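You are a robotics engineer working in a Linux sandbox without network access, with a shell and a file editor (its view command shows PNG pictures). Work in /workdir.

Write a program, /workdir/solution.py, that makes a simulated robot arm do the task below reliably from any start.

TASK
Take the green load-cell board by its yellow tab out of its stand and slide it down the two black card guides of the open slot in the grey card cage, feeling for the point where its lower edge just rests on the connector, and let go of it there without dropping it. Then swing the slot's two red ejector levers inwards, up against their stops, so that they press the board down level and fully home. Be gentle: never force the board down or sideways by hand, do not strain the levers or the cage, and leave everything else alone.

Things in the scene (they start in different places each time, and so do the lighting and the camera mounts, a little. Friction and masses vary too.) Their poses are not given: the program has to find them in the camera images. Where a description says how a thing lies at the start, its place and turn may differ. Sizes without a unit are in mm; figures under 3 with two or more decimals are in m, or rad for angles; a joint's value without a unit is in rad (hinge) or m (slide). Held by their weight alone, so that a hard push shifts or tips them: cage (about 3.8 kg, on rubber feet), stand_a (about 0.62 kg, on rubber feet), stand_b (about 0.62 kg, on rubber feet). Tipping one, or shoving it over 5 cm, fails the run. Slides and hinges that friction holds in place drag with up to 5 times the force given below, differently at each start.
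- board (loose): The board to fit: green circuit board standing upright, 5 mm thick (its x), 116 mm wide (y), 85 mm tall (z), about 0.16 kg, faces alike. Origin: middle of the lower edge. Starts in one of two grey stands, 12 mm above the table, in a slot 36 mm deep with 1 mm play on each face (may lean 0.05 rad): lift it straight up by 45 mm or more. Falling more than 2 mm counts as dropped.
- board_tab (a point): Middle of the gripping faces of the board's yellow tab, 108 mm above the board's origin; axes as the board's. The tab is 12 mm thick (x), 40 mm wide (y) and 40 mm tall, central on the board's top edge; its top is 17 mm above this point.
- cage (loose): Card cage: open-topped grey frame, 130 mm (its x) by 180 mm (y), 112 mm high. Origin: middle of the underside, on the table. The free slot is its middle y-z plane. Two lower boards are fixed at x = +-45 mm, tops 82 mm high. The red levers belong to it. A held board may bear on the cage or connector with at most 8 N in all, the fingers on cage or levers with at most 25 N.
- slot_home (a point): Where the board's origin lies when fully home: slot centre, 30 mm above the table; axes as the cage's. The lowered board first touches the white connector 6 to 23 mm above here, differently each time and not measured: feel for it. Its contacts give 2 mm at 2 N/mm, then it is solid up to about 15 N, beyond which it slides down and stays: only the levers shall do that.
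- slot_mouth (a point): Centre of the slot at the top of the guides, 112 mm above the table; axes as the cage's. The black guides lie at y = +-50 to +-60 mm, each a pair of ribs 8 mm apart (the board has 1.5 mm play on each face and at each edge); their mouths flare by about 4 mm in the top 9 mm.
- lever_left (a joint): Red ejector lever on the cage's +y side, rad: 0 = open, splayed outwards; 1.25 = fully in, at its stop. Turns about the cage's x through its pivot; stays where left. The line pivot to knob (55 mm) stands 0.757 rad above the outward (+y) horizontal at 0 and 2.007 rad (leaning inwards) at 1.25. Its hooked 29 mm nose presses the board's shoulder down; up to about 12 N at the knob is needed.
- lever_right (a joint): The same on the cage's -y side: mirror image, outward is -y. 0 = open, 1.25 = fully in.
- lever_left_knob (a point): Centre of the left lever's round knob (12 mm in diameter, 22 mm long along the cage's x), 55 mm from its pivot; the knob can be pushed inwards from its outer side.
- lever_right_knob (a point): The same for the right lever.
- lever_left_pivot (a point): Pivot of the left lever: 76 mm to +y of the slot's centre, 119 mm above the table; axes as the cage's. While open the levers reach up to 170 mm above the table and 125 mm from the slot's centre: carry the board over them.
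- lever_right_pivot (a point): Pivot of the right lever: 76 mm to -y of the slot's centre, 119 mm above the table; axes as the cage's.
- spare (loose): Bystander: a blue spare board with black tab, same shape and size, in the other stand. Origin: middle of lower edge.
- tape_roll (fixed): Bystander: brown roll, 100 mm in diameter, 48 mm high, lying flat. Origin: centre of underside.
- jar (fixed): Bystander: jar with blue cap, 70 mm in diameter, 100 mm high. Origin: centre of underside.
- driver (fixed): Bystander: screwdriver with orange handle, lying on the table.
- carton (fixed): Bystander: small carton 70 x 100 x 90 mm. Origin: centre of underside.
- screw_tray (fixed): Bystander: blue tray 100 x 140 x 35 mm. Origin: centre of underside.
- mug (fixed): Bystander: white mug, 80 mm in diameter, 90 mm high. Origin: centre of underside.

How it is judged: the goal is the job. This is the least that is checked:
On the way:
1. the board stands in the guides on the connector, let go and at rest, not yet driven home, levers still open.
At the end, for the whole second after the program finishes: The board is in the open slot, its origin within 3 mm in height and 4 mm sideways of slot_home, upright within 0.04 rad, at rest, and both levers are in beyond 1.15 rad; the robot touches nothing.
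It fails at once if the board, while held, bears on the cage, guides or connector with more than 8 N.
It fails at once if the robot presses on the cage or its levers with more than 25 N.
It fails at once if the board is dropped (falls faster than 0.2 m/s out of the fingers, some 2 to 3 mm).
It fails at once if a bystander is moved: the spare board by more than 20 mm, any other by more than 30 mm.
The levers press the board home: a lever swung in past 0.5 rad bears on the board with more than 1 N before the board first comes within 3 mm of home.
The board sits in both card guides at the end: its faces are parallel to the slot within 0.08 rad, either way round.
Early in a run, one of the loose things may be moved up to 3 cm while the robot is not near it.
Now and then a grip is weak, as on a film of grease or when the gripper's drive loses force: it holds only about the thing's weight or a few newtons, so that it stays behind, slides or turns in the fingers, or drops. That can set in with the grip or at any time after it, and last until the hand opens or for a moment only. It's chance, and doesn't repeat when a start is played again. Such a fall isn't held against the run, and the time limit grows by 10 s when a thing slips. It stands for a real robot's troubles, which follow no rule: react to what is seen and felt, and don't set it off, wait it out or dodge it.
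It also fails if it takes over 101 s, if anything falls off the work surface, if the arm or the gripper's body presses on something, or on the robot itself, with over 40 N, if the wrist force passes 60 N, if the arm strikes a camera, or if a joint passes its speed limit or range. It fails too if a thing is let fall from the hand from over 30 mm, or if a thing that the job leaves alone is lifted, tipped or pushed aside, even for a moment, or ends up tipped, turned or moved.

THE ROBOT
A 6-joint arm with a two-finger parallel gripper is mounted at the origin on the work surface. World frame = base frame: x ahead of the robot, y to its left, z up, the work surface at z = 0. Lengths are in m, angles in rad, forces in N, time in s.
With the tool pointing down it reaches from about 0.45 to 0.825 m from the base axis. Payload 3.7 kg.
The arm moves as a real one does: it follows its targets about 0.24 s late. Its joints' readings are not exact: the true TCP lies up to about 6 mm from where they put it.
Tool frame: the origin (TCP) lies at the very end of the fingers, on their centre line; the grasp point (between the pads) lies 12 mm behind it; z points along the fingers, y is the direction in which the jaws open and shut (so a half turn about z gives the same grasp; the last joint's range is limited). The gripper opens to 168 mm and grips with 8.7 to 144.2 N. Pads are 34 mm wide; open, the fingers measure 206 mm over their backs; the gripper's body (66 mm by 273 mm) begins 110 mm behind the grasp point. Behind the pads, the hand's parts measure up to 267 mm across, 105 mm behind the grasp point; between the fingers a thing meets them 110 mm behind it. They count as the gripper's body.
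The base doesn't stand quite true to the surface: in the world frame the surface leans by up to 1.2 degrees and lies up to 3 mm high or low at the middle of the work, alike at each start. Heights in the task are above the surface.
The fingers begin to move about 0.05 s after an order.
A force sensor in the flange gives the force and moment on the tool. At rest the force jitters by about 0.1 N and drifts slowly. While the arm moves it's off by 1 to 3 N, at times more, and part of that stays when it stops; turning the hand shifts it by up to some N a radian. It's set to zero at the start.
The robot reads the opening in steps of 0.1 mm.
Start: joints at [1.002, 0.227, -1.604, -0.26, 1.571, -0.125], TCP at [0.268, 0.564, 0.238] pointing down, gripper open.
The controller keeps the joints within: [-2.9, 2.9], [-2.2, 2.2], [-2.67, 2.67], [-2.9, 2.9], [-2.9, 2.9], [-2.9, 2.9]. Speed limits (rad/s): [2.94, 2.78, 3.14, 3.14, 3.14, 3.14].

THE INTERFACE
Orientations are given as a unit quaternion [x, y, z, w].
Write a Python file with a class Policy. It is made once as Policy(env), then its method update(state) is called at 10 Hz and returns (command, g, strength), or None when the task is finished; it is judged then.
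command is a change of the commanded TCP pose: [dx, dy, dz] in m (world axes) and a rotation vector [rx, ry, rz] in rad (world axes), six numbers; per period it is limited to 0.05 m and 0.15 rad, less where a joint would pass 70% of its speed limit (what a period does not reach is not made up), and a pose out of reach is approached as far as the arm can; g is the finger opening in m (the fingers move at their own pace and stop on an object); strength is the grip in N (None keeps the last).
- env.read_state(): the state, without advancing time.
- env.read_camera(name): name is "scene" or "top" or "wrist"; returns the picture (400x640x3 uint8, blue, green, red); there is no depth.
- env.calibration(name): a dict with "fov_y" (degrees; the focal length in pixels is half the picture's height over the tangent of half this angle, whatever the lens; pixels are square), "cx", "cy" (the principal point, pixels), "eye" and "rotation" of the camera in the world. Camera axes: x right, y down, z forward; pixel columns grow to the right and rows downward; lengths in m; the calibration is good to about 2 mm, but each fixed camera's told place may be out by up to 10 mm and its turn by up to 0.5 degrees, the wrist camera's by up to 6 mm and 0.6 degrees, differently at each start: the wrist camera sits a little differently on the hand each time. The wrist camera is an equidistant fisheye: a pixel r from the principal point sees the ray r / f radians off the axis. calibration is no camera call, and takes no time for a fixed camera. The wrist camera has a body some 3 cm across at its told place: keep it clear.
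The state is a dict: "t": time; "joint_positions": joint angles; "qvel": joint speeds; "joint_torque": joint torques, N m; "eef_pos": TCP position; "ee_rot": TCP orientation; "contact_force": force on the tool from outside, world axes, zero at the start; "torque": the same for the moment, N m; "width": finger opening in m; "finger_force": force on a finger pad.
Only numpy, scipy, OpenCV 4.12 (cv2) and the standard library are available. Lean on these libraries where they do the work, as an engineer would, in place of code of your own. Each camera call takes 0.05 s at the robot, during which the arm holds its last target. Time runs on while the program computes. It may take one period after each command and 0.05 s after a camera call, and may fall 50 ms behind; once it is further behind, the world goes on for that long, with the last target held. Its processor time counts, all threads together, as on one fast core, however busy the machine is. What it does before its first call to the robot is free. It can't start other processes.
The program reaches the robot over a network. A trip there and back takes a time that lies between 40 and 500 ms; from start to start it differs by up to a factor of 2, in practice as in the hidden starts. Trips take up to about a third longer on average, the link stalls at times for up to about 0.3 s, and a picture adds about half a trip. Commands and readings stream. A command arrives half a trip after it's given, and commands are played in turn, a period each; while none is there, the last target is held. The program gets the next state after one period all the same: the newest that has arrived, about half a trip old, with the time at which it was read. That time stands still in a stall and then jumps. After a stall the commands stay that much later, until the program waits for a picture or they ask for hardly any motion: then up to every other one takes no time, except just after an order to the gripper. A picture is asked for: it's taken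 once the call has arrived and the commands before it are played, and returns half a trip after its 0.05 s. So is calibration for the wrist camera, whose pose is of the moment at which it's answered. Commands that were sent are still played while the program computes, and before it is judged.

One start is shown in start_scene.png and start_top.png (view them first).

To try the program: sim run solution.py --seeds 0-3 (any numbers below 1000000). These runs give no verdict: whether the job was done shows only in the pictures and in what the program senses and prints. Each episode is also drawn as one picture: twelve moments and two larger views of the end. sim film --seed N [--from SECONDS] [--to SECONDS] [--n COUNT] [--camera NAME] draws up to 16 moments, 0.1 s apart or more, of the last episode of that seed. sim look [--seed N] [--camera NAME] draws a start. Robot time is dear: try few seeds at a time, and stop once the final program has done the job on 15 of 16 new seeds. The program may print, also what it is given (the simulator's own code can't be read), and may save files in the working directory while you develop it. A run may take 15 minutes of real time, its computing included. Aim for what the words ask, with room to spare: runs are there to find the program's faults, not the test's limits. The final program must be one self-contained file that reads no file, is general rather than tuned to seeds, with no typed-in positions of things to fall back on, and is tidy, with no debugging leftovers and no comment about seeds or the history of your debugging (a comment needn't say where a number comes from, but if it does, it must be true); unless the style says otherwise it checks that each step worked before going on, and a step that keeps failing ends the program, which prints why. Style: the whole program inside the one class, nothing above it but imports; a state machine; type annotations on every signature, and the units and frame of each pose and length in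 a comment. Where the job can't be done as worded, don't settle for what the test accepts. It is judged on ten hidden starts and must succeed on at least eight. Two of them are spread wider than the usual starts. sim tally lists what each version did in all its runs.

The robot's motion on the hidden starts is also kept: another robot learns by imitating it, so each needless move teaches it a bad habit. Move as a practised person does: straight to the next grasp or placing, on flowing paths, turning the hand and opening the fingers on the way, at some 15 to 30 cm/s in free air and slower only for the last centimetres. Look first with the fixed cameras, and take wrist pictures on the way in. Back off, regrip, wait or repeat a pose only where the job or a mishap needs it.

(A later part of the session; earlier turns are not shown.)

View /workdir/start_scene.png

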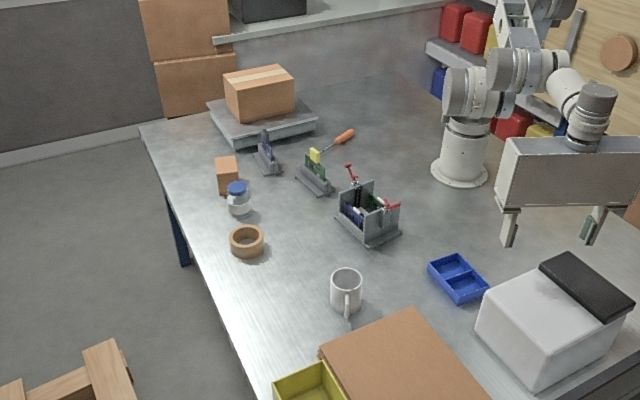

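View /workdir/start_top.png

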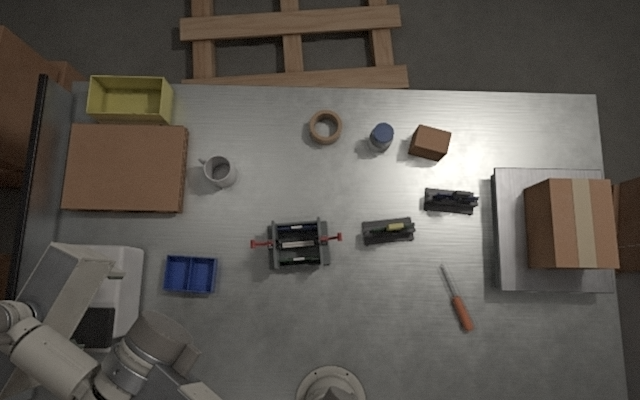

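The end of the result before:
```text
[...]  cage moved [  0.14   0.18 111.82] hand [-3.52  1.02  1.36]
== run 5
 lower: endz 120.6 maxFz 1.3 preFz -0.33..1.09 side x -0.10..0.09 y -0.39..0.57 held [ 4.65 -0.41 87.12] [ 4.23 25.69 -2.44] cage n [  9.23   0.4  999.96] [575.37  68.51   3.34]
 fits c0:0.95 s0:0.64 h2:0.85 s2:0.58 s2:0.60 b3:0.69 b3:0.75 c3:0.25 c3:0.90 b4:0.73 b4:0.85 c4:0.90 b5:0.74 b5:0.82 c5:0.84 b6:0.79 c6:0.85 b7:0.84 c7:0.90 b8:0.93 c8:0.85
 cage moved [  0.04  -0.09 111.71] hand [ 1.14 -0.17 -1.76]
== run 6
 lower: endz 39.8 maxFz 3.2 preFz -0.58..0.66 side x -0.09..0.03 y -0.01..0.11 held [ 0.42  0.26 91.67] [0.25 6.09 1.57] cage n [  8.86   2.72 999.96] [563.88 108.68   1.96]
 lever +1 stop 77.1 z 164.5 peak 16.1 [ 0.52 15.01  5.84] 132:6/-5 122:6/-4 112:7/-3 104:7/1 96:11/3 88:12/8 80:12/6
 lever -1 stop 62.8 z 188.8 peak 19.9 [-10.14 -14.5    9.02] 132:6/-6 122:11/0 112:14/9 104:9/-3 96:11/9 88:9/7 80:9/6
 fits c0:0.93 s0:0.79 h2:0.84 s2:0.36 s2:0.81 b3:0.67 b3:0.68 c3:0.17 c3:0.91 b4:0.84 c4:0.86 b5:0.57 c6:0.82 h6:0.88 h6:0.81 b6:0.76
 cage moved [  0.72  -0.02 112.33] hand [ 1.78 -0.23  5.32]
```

```bash
cd /workdir; python3 an.py 6 34 38.6 | cut -c1-130; echo; python3 an.py 3 33.8 35.9 | cut -c1-130; echo;  python3 an.py 3 12.5 19 | cut -c1-130 | awk 'NR%2==0'; python3 an.py 5
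```

View /workdir/d/v0.png

```text
34.12 swing tcp [ 12.33 -62.79 188.77] lead [-11.6  -80.37  -1.77] bz 97.1 F [ 0.79 -1.91 -1.03] T [-36.76  -1.15   1.03] w 0.4 0.
34.22 swing tcp [ 12.08 -71.32 189.02] lead [-12.01 -74.83  -4.85] bz 97.3 F [ 0.99 -0.09  0.8 ] T [-0.41 -3.48  1.05] w 0.4 0.0
34.32 swing tcp [  9.94 -79.72 186.91] lead [ -9.94 -66.76 -13.86] bz 95.2 F [ 1.25  1.74 -0.53] T [25.95 -1.5   1.31] w 0.4 0.0
34.42 swing tcp [  7.45 -95.91 185.99] lead [ -7.45 -50.57 -28.38] bz 94.3 F [-0.62 -1.   -1.65] T [5.14 0.05 1.85] w 0.4 0.0
34.52 swing tcp [   5.7  -113.86  187.18] lead [ -5.7  -32.62 -39.46] bz 95.5 F [ 1.13 -1.97  0.86] T [-9.52 -0.68  2.36] w 0.4 0.
34.62 swing tcp [   3.98 -128.54  188.13] lead [ -3.98 -17.94 -42.36] bz 96.5 F [ 1.02 -0.24  1.73] T [-16.06   1.28   2.02] w 0.4
34.71 swing tcp [   2.67 -137.21  187.74] lead [ -2.67  -8.27 -41.92] bz 96.1 F [-0.12 -1.1   0.66] T [-12.48   2.45   1.17] w 0.4
34.82 swing tcp [   1.97 -142.23  183.7 ] lead [ -1.97  -1.25 -37.9 ] bz 92.0 F [-1.13  0.44  0.27] T [-7.57  3.01  0.86] w 0.4 0.
34.92 swing tcp [   1.54 -143.94  174.54] lead [ -1.54   3.46 -28.7 ] bz 82.9 F [ 0.01 -1.07  1.14] T [-3.32  0.91  0.79] w 0.4 0.
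35.02 swing tcp [   0.38 -144.67  162.09] lead [ -0.38   7.19 -15.24] bz 70.4 F [ 0.36 -0.39  0.48] T [-1.45 -1.38  1.33] w 0.4 0.
35.12 swing tcp [  -0.73 -145.02  152.32] lead [ 0.73 10.54 -2.21] bz 60.6 F [ 0.17  0.04 -1.19] T [-1.96  1.37  0.94] w 0.4 0.0
35.22 swing tcp [  -0.56 -145.1   148.28] lead [ 0.56 13.62  4.63] bz 56.6 F [ 0.32 -0.29 -0.51] T [-3.33  0.56 -0.17] w 0.4 0.0
35.32 swing tcp [   0.3  -144.89  147.77] lead [-0.3  16.41  7.58] bz 56.1 F [ 0.44 -0.87 -0.19] T [-6.56 -0.57  1.07] w 0.4 0.0
35.42 swing tcp [   0.6  -143.37  147.67] lead [-0.6  17.89  9.84] bz 56.0 F [-0.1  -0.8   0.03] T [-4.76 -2.2  -0.4 ] w 0.4 0.0
35.52 swing tcp [  -0.09 -140.75  146.92] lead [ 0.09 18.27 12.5 ] bz 55.3 F [-0.26 -0.76 -0.75] T [-2.68  6.16  0.02] w 0.4 0.0
35.62 swing tcp [  -0.25 -137.75  147.65] lead [ 0.25 18.27 13.47] bz 56.0 F [ 0.56 -0.28 -0.35] T [-2.8   1.8   1.09] w 0.4 0.0
35.72 swing tcp [  -0.17 -134.74  149.52] lead [ 0.17 18.26 13.06] bz 57.8 F [ 0.52 -0.37 -0.79] T [-1.12 -0.92  1.19] w 0.4 0.0
35.81 swing tcp [  -0.08 -132.44  151.92] lead [ 0.12 18.35 11.29] bz 60.2 F [ 1.31 -5.54 -6.42] T [-158.23  -12.4     0.01] w 0.4
35.92 swing tcp [  -0.26 -130.57  154.3 ] lead [ 0.36 18.05  9.16] bz 62.6 F [ 1.87 -7.56 -6.15] T [-197.43  -29.34   -2.65] w 0.4
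36.01 swing tcp [  -0.15 -128.17  156.41] lead [ 0.27 16.87  7.2 ] bz 64.7 F [ 0.79 -9.03 -4.33] T [-224.73    1.81    0.64] w 0.4
36.12 swing tcp [  -0.05 -125.3   158.64] lead [ 0.12 15.19  5.21] bz 67.0 F [-1.63 -9.19 -2.9 ] T [-261.42   41.51    3.19] w 0.4
36.22 swing tcp [   0.07 -122.55  160.54] lead [-0.07 13.38  3.47] bz 68.9 F [ -2.42 -10.62  -0.69] T [-289.3    79.83    5.4 ] w 
36.31 swing tcp [   0.21 -120.19  161.95] lead [-0.33 11.75  2.24] bz 70.3 F [ -3.88 -11.82   2.38] T [-320.57  128.49    7.93] w 
36.42 swing tcp [   0.38 -117.83  163.19] lead [-0.69 10.09  1.21] bz 71.5 F [ -6.39 -13.65   5.19] T [-348.23  189.53   12.95] w 
36.52 swing tcp [   0.53 -116.07  164.07] lead [-1.09  9.03  0.61] bz 72.4 F [ -8.42 -13.93   6.4 ] T [-358.17  233.28   14.64] w 
36.61 swing tcp [   0.62 -114.74  164.69] lead [-1.45  8.41  0.33] bz 73.0 F [ -9.05 -14.18   7.87] T [-364.45  259.73   15.84] w 
36.72 swing tcp [   0.69 -113.4   165.23] lead [-1.83  7.76  0.15] bz 73.6 F [-10.14 -14.5    9.02] T [-373.1   288.28   17.79] w 
36.82 swing tcp [   0.79 -112.37  165.57] lead [-2.19  7.44  0.18] bz 73.9 F [ -8.59 -13.92   9.09] T [-358.5   238.03   15.27] w 
36.92 swing tcp [   0.8  -111.53  165.89] lead [-2.45  7.29  0.23] bz 74.2 F [ -8.28 -13.77   9.94] T [-361.23  241.5    15.01] w 
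37.02 swing tcp [   0.78 -110.77  166.16] lead [-2.66  7.23  0.33] bz 74.5 F [ -7.82 -14.35  10.97] T [-367.09  232.82   14.46] w 
37.12 swing tcp [   0.71 -110.07  166.35] lead [-2.76  7.23  0.46] bz 74.7 F [ -5.46 -14.21   9.77] T [-351.71  169.44   11.63] w 
37.22 swing tcp [   0.62 -109.35  166.58] lead [-2.81  7.21  0.56] bz 74.9 F [ -4.98 -13.72  10.23] T [-350.12  142.15    9.9 ] w 
37.27 swing tcp [   0.53 -108.99  166.75] lead [-2.84  7.56  0.68] bz 75.1 F [ -4.15 -13.44   9.55] T [-339.39  115.11    6.47] w 
37.27 swing tcp [   0.53 -108.99  166.75] lead [-2.84  7.56  0.68] bz 75.1 F [ -4.15 -13.44   9.55] T [-339.39  115.11    6.47] w 
37.52 swing tcp [  -0.05 -107.18  167.55] lead [-2.2   6.57  0.09] bz 75.9 F [  2.28 -11.26   3.94] T [-283.81  -47.34   -2.68] w 
37.60 swing tcp [  -0.21 -106.58  167.82] lead [-1.93  7.01 -0.03] bz 76.1 F [  3.43 -10.08   1.82] T [-269.64  -94.11   -5.54] w 
37.72 swing tcp [  -0.43 -105.77  168.14] lead [-1.54  7.33 -0.29] bz 76.5 F [ 5.94 -9.52  0.16] T [-254.02 -150.68   -7.92] w 0.4
37.81 swing tcp [  -0.55 -105.12  168.39] lead [-1.21  7.84 -0.59] bz 76.7 F [ 7.21 -9.36 -1.34] T [-245.07 -185.05  -11.16] w 0.4
37.92 swing tcp [  -0.66 -104.34  168.66] lead [-0.86  8.18 -1.02] bz 77.0 F [ 7.46 -9.62 -2.63] T [-239.19 -203.21  -12.45] w 0.4
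38.01 swing tcp [  -0.72 -103.55  168.94] lead [-0.58  8.64 -1.44] bz 77.3 F [ 7.72 -8.87 -3.95] T [-232.58 -209.28  -12.34] w 0.4
38.12 swing tcp [  -0.8  -102.41  169.27] lead [-0.29  8.73 -1.95] bz 77.6 F [ 6.91 -8.96 -4.27] T [-229.85 -190.82  -12.43] w 0.4
38.22 swing tcp [  -0.69 -101.3   169.46] lead [-0.2   8.77 -2.35] bz 77.8 F [ 6.42 -9.41 -3.17] T [-237.63 -165.69  -11.25] w 0.4
38.30 swing tcp [  -0.49 -100.35  169.53] lead [-0.27  8.87 -2.6 ] bz 77.9 F [  4.47 -10.02  -0.8 ] T [-247.   -117.93   -7.29] w 
38.42 swing tcp [ -0.18 -99.01 169.6 ] lead [-0.52  8.52 -2.75] bz 77.9 F [  1.99 -10.29   3.21] T [-260.64  -34.06   -2.  ] w 0.4
38.52 swing tcp [  0.04 -97.8  169.62] lead [-0.78  8.29 -2.77] bz 77.9 F [ -1.35 -10.47   6.71] T [-265.49   33.91    2.29] w 0.4

33.88 swing tcp [ -0.22  80.21 166.93] lead [ 0.38 -6.07 -4.06] bz 74.6 F [ 0.06 13.57  7.62] T [359.8    6.67  -2.13] w 0.4 6.6
33.98 swing tcp [ -0.19  79.93 166.88] lead [ 0.35 -6.04 -4.08] bz 74.5 F [-0.07 13.32  7.53] T [358.33   4.9   -1.43] w 0.4 6.6
34.07 swing tcp [ -0.2   79.69 166.8 ] lead [ 0.35 -6.05 -4.08] bz 74.4 F [-0.19 13.47  7.3 ] T [358.08   5.02  -0.81] w 0.4 6.6
34.17 swing tcp [ -0.2   79.43 166.71] lead [ 0.35 -6.05 -4.07] bz 74.4 F [-0.2  13.38  7.45] T [358.31   5.44  -1.56] w 0.4 6.6
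34.27 swing tcp [ -0.21  79.19 166.65] lead [ 0.36 -6.06 -4.08] bz 74.3 F [ 0.11 13.55  7.65] T [357.33   5.08  -2.12] w 0.4 6.6
34.37 swing tcp [ -0.2   78.93 166.56] lead [ 0.36 -6.04 -4.06] bz 74.2 F [ 0.31 13.37  7.82] T [357.44   4.51  -2.11] w 0.4 6.6
34.48 swing tcp [ -0.2   78.67 166.49] lead [ 0.36 -6.03 -4.07] bz 74.1 F [ 0.1  13.53  7.64] T [356.96   4.2   -1.65] w 0.4 6.6
34.57 swing tcp [ -0.2   78.43 166.4 ] lead [ 0.36 -6.04 -4.05] bz 74.0 F [-0.06 13.34  7.88] T [357.1    3.5   -1.94] w 0.4 6.6
34.67 swing tcp [ -0.19  78.16 166.32] lead [ 0.36 -6.03 -4.04] bz 74.0 F [ 0.27 13.77  8.04] T [358.84   2.62  -2.83] w 0.4 6.6
34.76 swing tcp [ -0.21  77.93 166.23] lead [ 0.39 -6.05 -4.02] bz 73.9 F [ 0.43 13.75  7.84] T [358.46   1.87  -2.03] w 0.4 6.6
34.88 swing tcp [ -0.21  77.64 166.13] lead [ 0.4  -6.01 -4.01] bz 73.8 F [ 0.03 13.99  7.94] T [357.42  -0.22  -1.92] w 0.4 6.6
34.96 swing tcp [ -0.2   77.41 166.05] lead [ 0.39 -6.03 -4.02] bz 73.7 F [ 0.46 13.35  7.36] T [358.79  -0.58  -1.94] w 0.4 6.6
35.08 swing tcp [ -0.2   77.18 166.  ] lead [ 0.4  -6.05 -4.07] bz 73.6 F [ 0.18 14.97  7.25] T [398.11   6.01  -3.16] w 0.4 7.3
35.17 swing tcp [ -0.19  77.11 166.04] lead [ 0.39 -6.22 -4.17] bz 73.7 F [ 0.05 16.23  6.75] T [429.08   2.71  -2.15] w 0.4 7.8
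35.27 swing tcp [ -0.23  77.04 166.06] lead [ 0.44  1.   -4.18] bz 73.7 F [ 0.51 16.82  6.89] T [452.19  -6.55  -2.1 ] w 0.4 8.2
35.38 swing tcp [ -0.28  76.99 166.04] lead [ 0.48  4.05 -4.16] bz 73.7 F [ 0.85 17.9   6.62] T [477.91 -13.5   -1.91] w 0.4 8.7
35.48 swing tcp [ -0.25  76.92 166.09] lead [ 0.45  6.12 -4.21] bz 73.7 F [ 0.57 18.57  6.54] T [500.75 -20.33  -2.48] w 0.4 9.1
35.58 swing tcp [ -0.28  76.84 166.03] lead [ 0.48  6.2  -2.96] bz 73.7 F [ 0.61 15.64  6.51] T [419.75 -13.15  -1.29] w 0.4 7.7
35.67 swing tcp [  0.1   77.19 165.86] lead [0.04 5.85 3.23] bz 73.5 F [-2.93  7.18  7.58] T [187.31  88.75  -4.36] w 0.4 3.6
35.77 swing tcp [  0.69  77.78 164.41] lead [-0.62  5.26 14.08] bz 72.0 F [ 0.38 -0.18  0.05] T [-0.65 -0.57  0.16] w 0.4 0.0
35.87 swing tcp [  0.51  79.74 162.8 ] lead [-0.41  2.93 22.47] bz 70.4 F [-0.31  0.32 -0.04] T [0.98 1.68 0.29] w 0.4 0.0

12.68 lower tcp [  0.14  -0.47 209.08] lead [-0.09 -0.32 -2.22] bz 116.7 F [-0.15 -0.05 -0.2 ] T [-0.41 -0.4   0.47] w 11.9 24.9
12.88 lower tcp [  0.14  -0.4  208.02] lead [-0.09 -0.38 -1.66] bz 115.7 F [-0.15  0.29  0.24] T [-0.47  0.06  0.67] w 11.9 24.9
13.09 lower tcp [  0.18  -0.35 207.51] lead [-0.13 -0.43 -1.65] bz 115.1 F [0.04 0.29 0.19] T [-1.49  0.02  1.66] w 11.9 24.9
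13.28 lower tcp [  0.19  -0.33 207.05] lead [-0.14 -0.45 -1.69] bz 114.7 F [-0.08 -0.28  0.07] T [-1.33  0.67  0.99] w 11.9 24.9
13.48 lower tcp [  0.19  -0.36 206.54] lead [-0.14 -0.43 -1.68] bz 114.2 F [-0.76  0.07  0.16] T [-2.46  2.1   1.01] w 11.9 24.9
13.68 lower tcp [  0.19  -0.35 206.07] lead [-0.14 -0.44 -1.71] bz 113.7 F [-0.42 -0.08  0.23] T [-1.86  1.91  0.57] w 11.9 24.9
13.89 lower tcp [  0.19  -0.34 205.51] lead [-0.14 -0.44 -1.65] bz 113.1 F [-0.34  0.09  0.03] T [-0.33  1.83 -0.45] w 11.9 24.9
14.08 lower tcp [  0.18  -0.35 205.06] lead [-0.13 -0.43 -1.7 ] bz 112.7 F [-0.63  0.08  0.47] T [-1.83  2.51 -0.17] w 11.9 24.9
14.27 lower tcp [  0.19  -0.33 204.62] lead [-0.14 -0.45 -1.75] bz 112.3 F [-0.79 -0.33  0.33] T [-1.35  2.28  0.02] w 11.9 24.9
14.48 lower tcp [  0.2   -0.34 204.09] lead [-0.15 -0.44 -1.73] bz 111.7 F [-0.52 -0.07  0.26] T [-1.07  2.35  0.12] w 11.9 24.9
14.68 lower tcp [  0.19  -0.35 203.57] lead [-0.14 -0.44 -1.7 ] bz 111.2 F [-0.55 -0.01 -0.02] T [-1.52  1.32  0.6 ] w 11.9 24.9
14.88 lower tcp [  0.18  -0.34 203.06] lead [-0.13 -0.44 -1.7 ] bz 110.7 F [-0.44 -0.35 -0.15] T [-1.48  1.51  0.18] w 11.9 24.9
15.09 lower tcp [  0.2   -0.38 202.54] lead [-0.15 -0.4  -1.68] bz 110.2 F [-0.61 -0.05  0.26] T [-2.66  1.59  0.1 ] w 11.9 24.9
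15.29 lower tcp [  0.17  -0.35 202.03] lead [-0.12 -0.43 -1.67] bz 109.7 F [-0.57 -0.01  0.13] T [-1.4   1.88  0.93] w 11.9 24.9
15.47 lower tcp [  0.19  -0.35 201.58] lead [-0.14 -0.44 -1.82] bz 109.2 F [-0.45 -0.4  -0.04] T [-2.16  2.09  0.9 ] w 11.9 24.9
15.68 lower tcp [  0.19  -0.36 201.07] lead [-0.14 -0.43 -2.06] bz 108.7 F [ 0.15 -0.22  0.11] T [-1.92 -0.23  0.87] w 11.9 24.9
15.88 lower tcp [  0.2   -0.34 200.51] lead [-0.15 -0.44 -3.19] bz 108.1 F [-0.14 -0.05 -0.06] T [-1.99  0.92  0.4 ] w 11.9 24.9
16.09 lower tcp [  0.2   -0.35 199.72] lead [-0.15 -0.43 -6.21] bz 107.4 F [-0.31  0.26  0.25] T [-0.36  2.    0.88] w 11.9 24.9
16.28 lower tcp [  0.21  -0.37 198.28] lead [ -0.16  -0.46 -12.2 ] bz 105.9 F [-0.59 -1.28  0.33] T [-44.67   2.51   0.22] w 11.9 
16.49 lower tcp [  0.24  -0.37 194.71] lead [ -0.19  -0.57 -16.63] bz 102.3 F [-0.15 -1.68  0.58] T [-67.83   0.58   0.55] w 11.9 
16.69 lower tcp [  0.15  -0.44 188.44] lead [ -0.1   -0.6  -18.36] bz 96.1 F [-1.36 -0.89  0.15] T [-42.3    3.42   0.39] w 11.9 2
16.87 lower tcp [  0.21  -0.45 182.36] lead [ -0.16  -0.68 -20.28] bz 90.0 F [ 0.22 -1.32  0.62] T [-46.43   0.36   0.15] w 11.9 2
17.09 lower tcp [  0.15  -0.49 173.54] lead [ -0.1   -0.69 -18.37] bz 81.2 F [-0.07 -0.77  1.21] T [-27.46   1.37   1.49] w 11.9 2
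17.28 lower tcp [  0.17  -0.55 165.94] lead [ -0.12  -0.64 -14.24] bz 73.6 F [-0.34 -0.33  0.18] T [-15.62  -0.48   0.49] w 11.9 2
17.49 lower tcp [  0.05  -0.67 158.18] lead [-0.   -0.53 -8.18] bz 65.8 F [-0.19 -0.43 -0.84] T [-4.38  0.16  1.21] w 11.9 24.9
17.68 lower tcp [  0.11  -0.69 154.  ] lead [-0.06 -0.5  -4.83] bz 61.6 F [-1.02 -0.07 -0.62] T [-2.68  1.55  1.82] w 11.9 24.9
17.88 lower tcp [  0.18  -0.68 151.59] lead [-0.13 -0.52 -3.03] bz 59.2 F [-0.57  0.4  -0.4 ] T [-0.75  2.43  0.59] w 11.9 24.9
18.09 lower tcp [  0.2   -0.66 150.23] lead [-0.15 -0.53 -2.27] bz 57.9 F [-0.48 -0.    0.49] T [-1.3   1.06  0.48] w 11.9 24.9
18.28 lower tcp [  0.16  -0.7  149.46] lead [-0.11 -0.5  -2.1 ] bz 57.1 F [ 0.05  0.13 -0.09] T [-1.17  2.04  1.28] w 11.9 24.9
18.48 lower tcp [  0.16  -0.7  148.8 ] lead [-0.11 -0.5  -2.03] bz 56.4 F [-0.08 -0.33  0.03] T [-1.54  0.81  0.27] w 11.9 24.9
18.69 lower tcp [  0.17  -0.7  148.17] lead [-0.12 -0.49 -2.  ] bz 55.8 F [-0.38 -0.12  0.14] T [-0.97  1.5   1.23] w 11.9 24.9
18.89 lower tcp [  0.14  -0.7  147.54] lead [-0.09 -0.5  -1.97] bz 55.2 F [ 0.02 -0.02  0.24] T [-2.6   0.43  1.42] w 11.9 24.9
0 cage_ [554.7   77.75   2.03] [ 10.     0.   999.95] d [-0.34 -0.42  0.08] [ 0.    0.   -3.93] len 3.5 match 0.95
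0 stand [ 572.4  -251.98    1.88] [ 10.     0.   999.95] d [0.79 0.95 0.1 ] [ 0.   -0.    6.21] len -4.3 match 0.64
2 hand [ 1.14 -0.17 -1.76] [ -3.15  -2.69 999.99] d [-0.12 -0.09  0.82] [ 2.7  -3.14 -0.31] len 0.0 match 0.85
2 stand [ 569.77 -255.13   -4.2 ] [ 11.75  10.53 999.88] d [-0.89 -3.97 -6.01] [-10.17  -3.24 -21.2 ] len -0.1 match 0.58
2 stand [ 569.83 -255.4    -5.24] [ 10.8   9.3 999.9] d [ 0.84 -1.64 -3.96] [-8.6  -3.62 -1.89] len -0.1 match 0.60
3 board [557.16  79.89 202.39] [ 11.94 -10.51 999.87] d [0.24 2.52 1.18] [9.44 1.51 0.43] len 0.0 match 0.69
3 board [556.56  80.5  207.54] [ 12.02  -2.4  999.92] d [-0.37 -0.22  1.41] [-8.32  1.99  0.75] len 0.0 match 0.75
3 cage_ [552.88  78.83   1.76] [ 12.75  -0.07 999.92] d [-1.76  1.17 -0.21] [ 0.2   2.74 -6.48] len -1.2 match 0.25
3 cage_ [574.93  67.82   1.94] [  9.24  -0.13 999.96] d [ 0.63 -0.13 -1.96] [ 0.1  -0.77  1.42] len 0.0 match 0.90
4 board [576.14  68.68 122.15] [ 10.71  -4.61 999.93] d [-0.19  0.4   0.61] [3.35 1.62 1.02] len 0.0 match 0.73
4 board [575.62  70.96 125.41] [ 12.33 -17.46 999.77] d [-0.81 -0.14  4.33] [-12.1    2.76   1.97] len 0.0 match 0.85
4 cage_ [575.37  68.51   3.34] [  9.23   0.4  999.96] d [0.45 0.68 1.4 ] [-0.53  0.02 -1.66] len -0.5 match 0.90
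5 board [576.23  68.01 116.56] [  9.83   4.9  999.94] d [-0.06 -0.64 -0.26] [-5.72  0.57  0.66] len 0.0 match 0.74
5 board [576.48  66.81 114.1 ] [ 10.51   9.15 999.9 ] d [-0.17 -2.34  1.09] [-22.62   1.41   1.05] len 0.0 match 0.82
5 cage_ [575.71  68.65   3.41] [  7.1   -0.91 999.97] d [0.34 0.12 0.07] [ 1.23 -2.18  0.28] len 0.8 match 0.84
6 board [576.78  66.93 126.83] [  6.15   4.75 999.97] d [ 0.15 -0.52 -0.06] [-6.91 -0.94  0.5 ] len 0.0 match 0.79
6 cage_ [575.57  68.53   3.4 ] [  7.63   0.1  999.97] d [-0.14 -0.11 -0.01] [-0.99  0.57  2.58] len -0.8 match 0.85
7 board [576.56  69.5  127.46] [  6.78   2.35 999.97] d [ 0.09 -0.35  0.04] [-3.46 -0.91  0.36] len 0.0 match 0.84
7 cage_ [575.74  68.39   2.83] [  6.75  -0.03 999.98] d [ 0.17 -0.15 -0.57] [ 0.09 -0.88 -4.44] len -0.7 match 0.90
8 board [576.84  66.11 126.8 ] [  5.02  -0.71 999.99] d [ 0.21 -0.07 -0.02] [-0.76 -1.93 -0.24] len 0.0 match 0.93
8 cage_ [575.83  68.28   3.05] [  5.41   1.71 999.98] d [ 0.09 -0.11  0.22] [-1.78 -1.28  1.45] len 0.2 match 0.85
```

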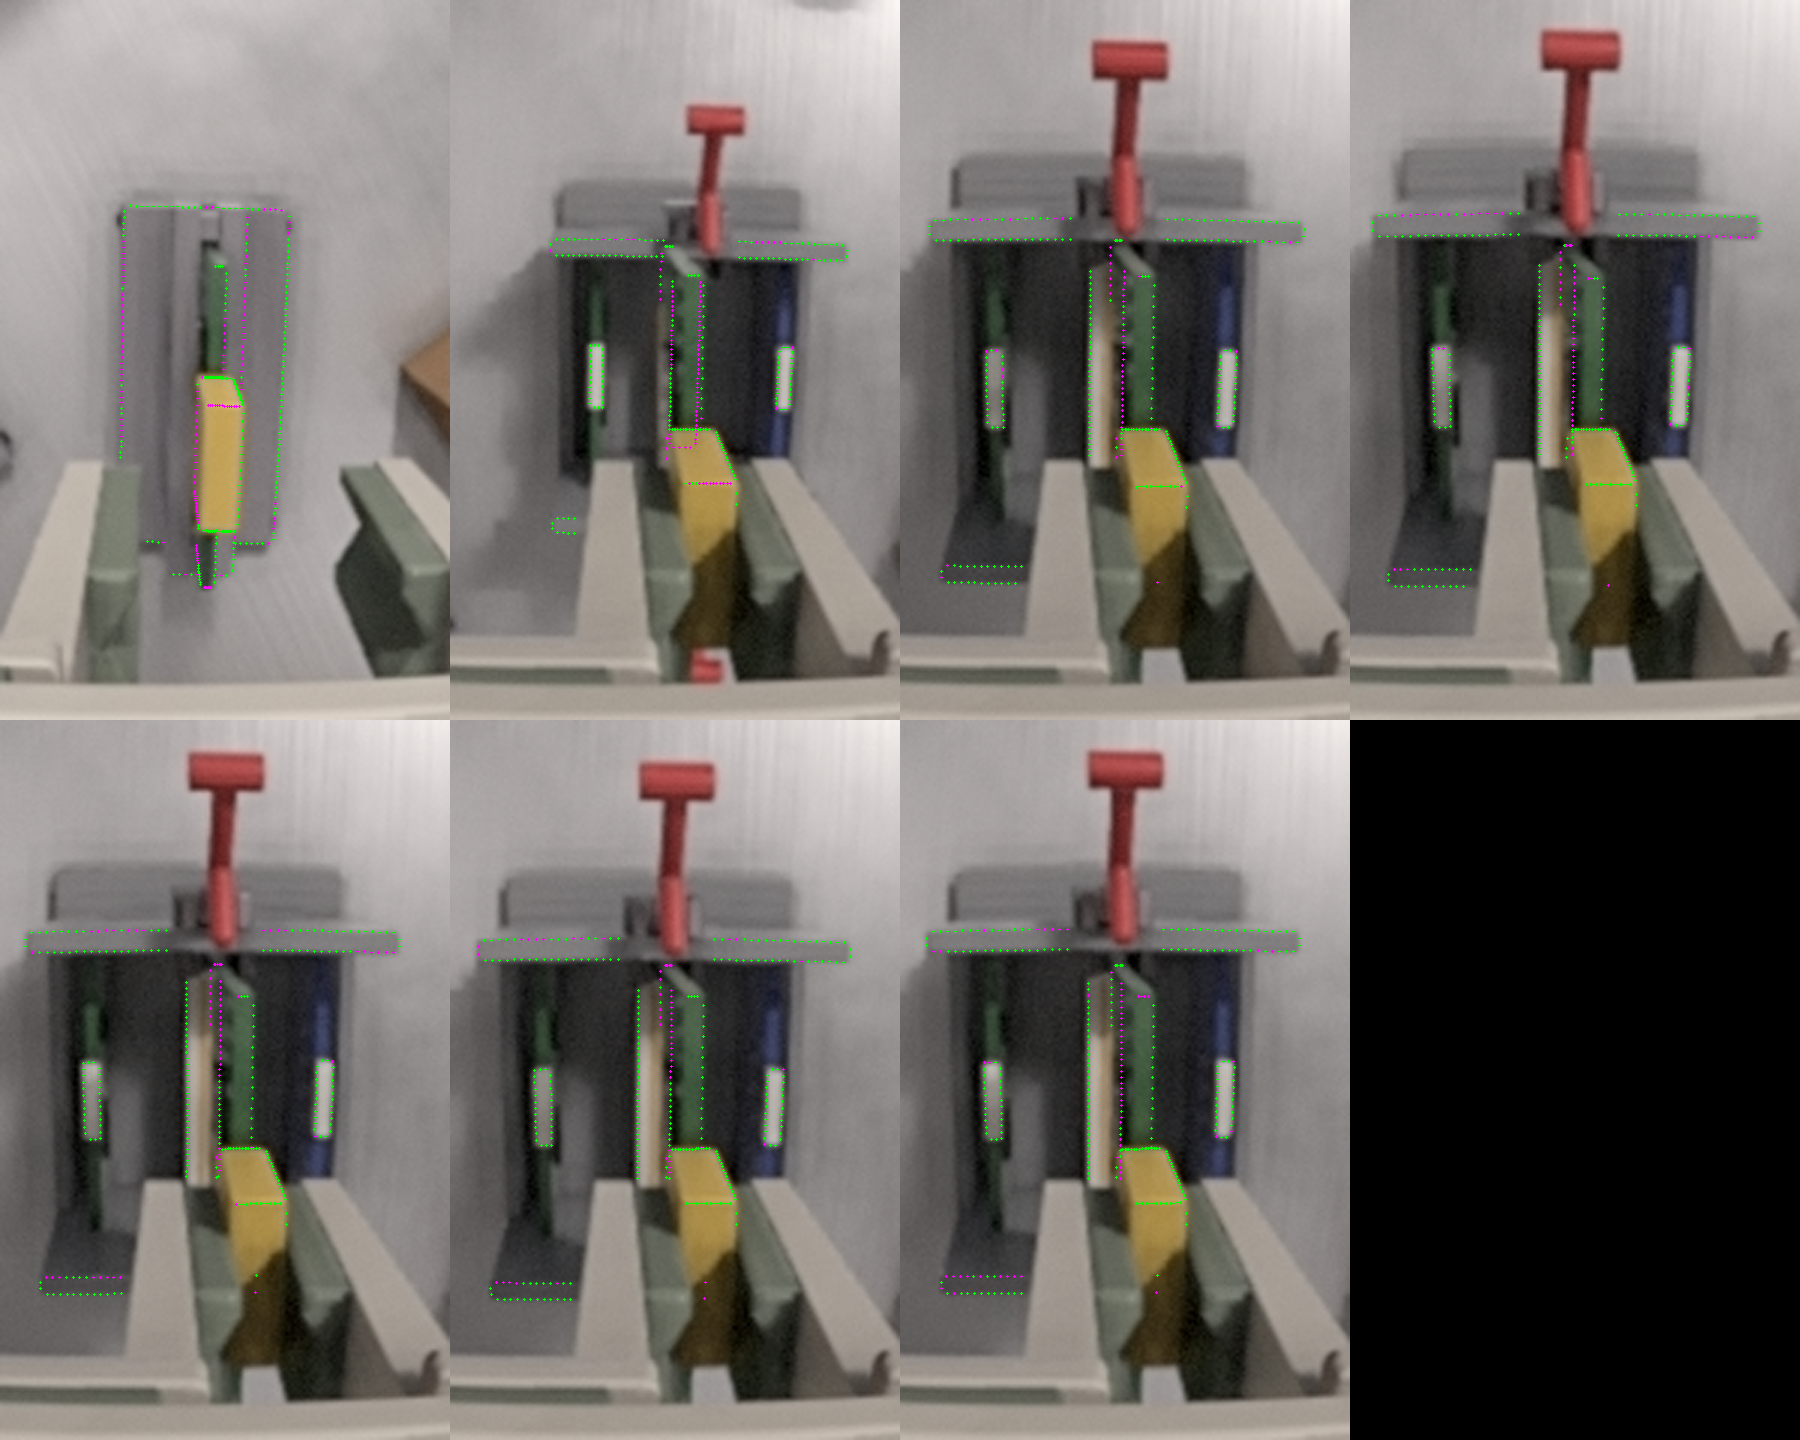

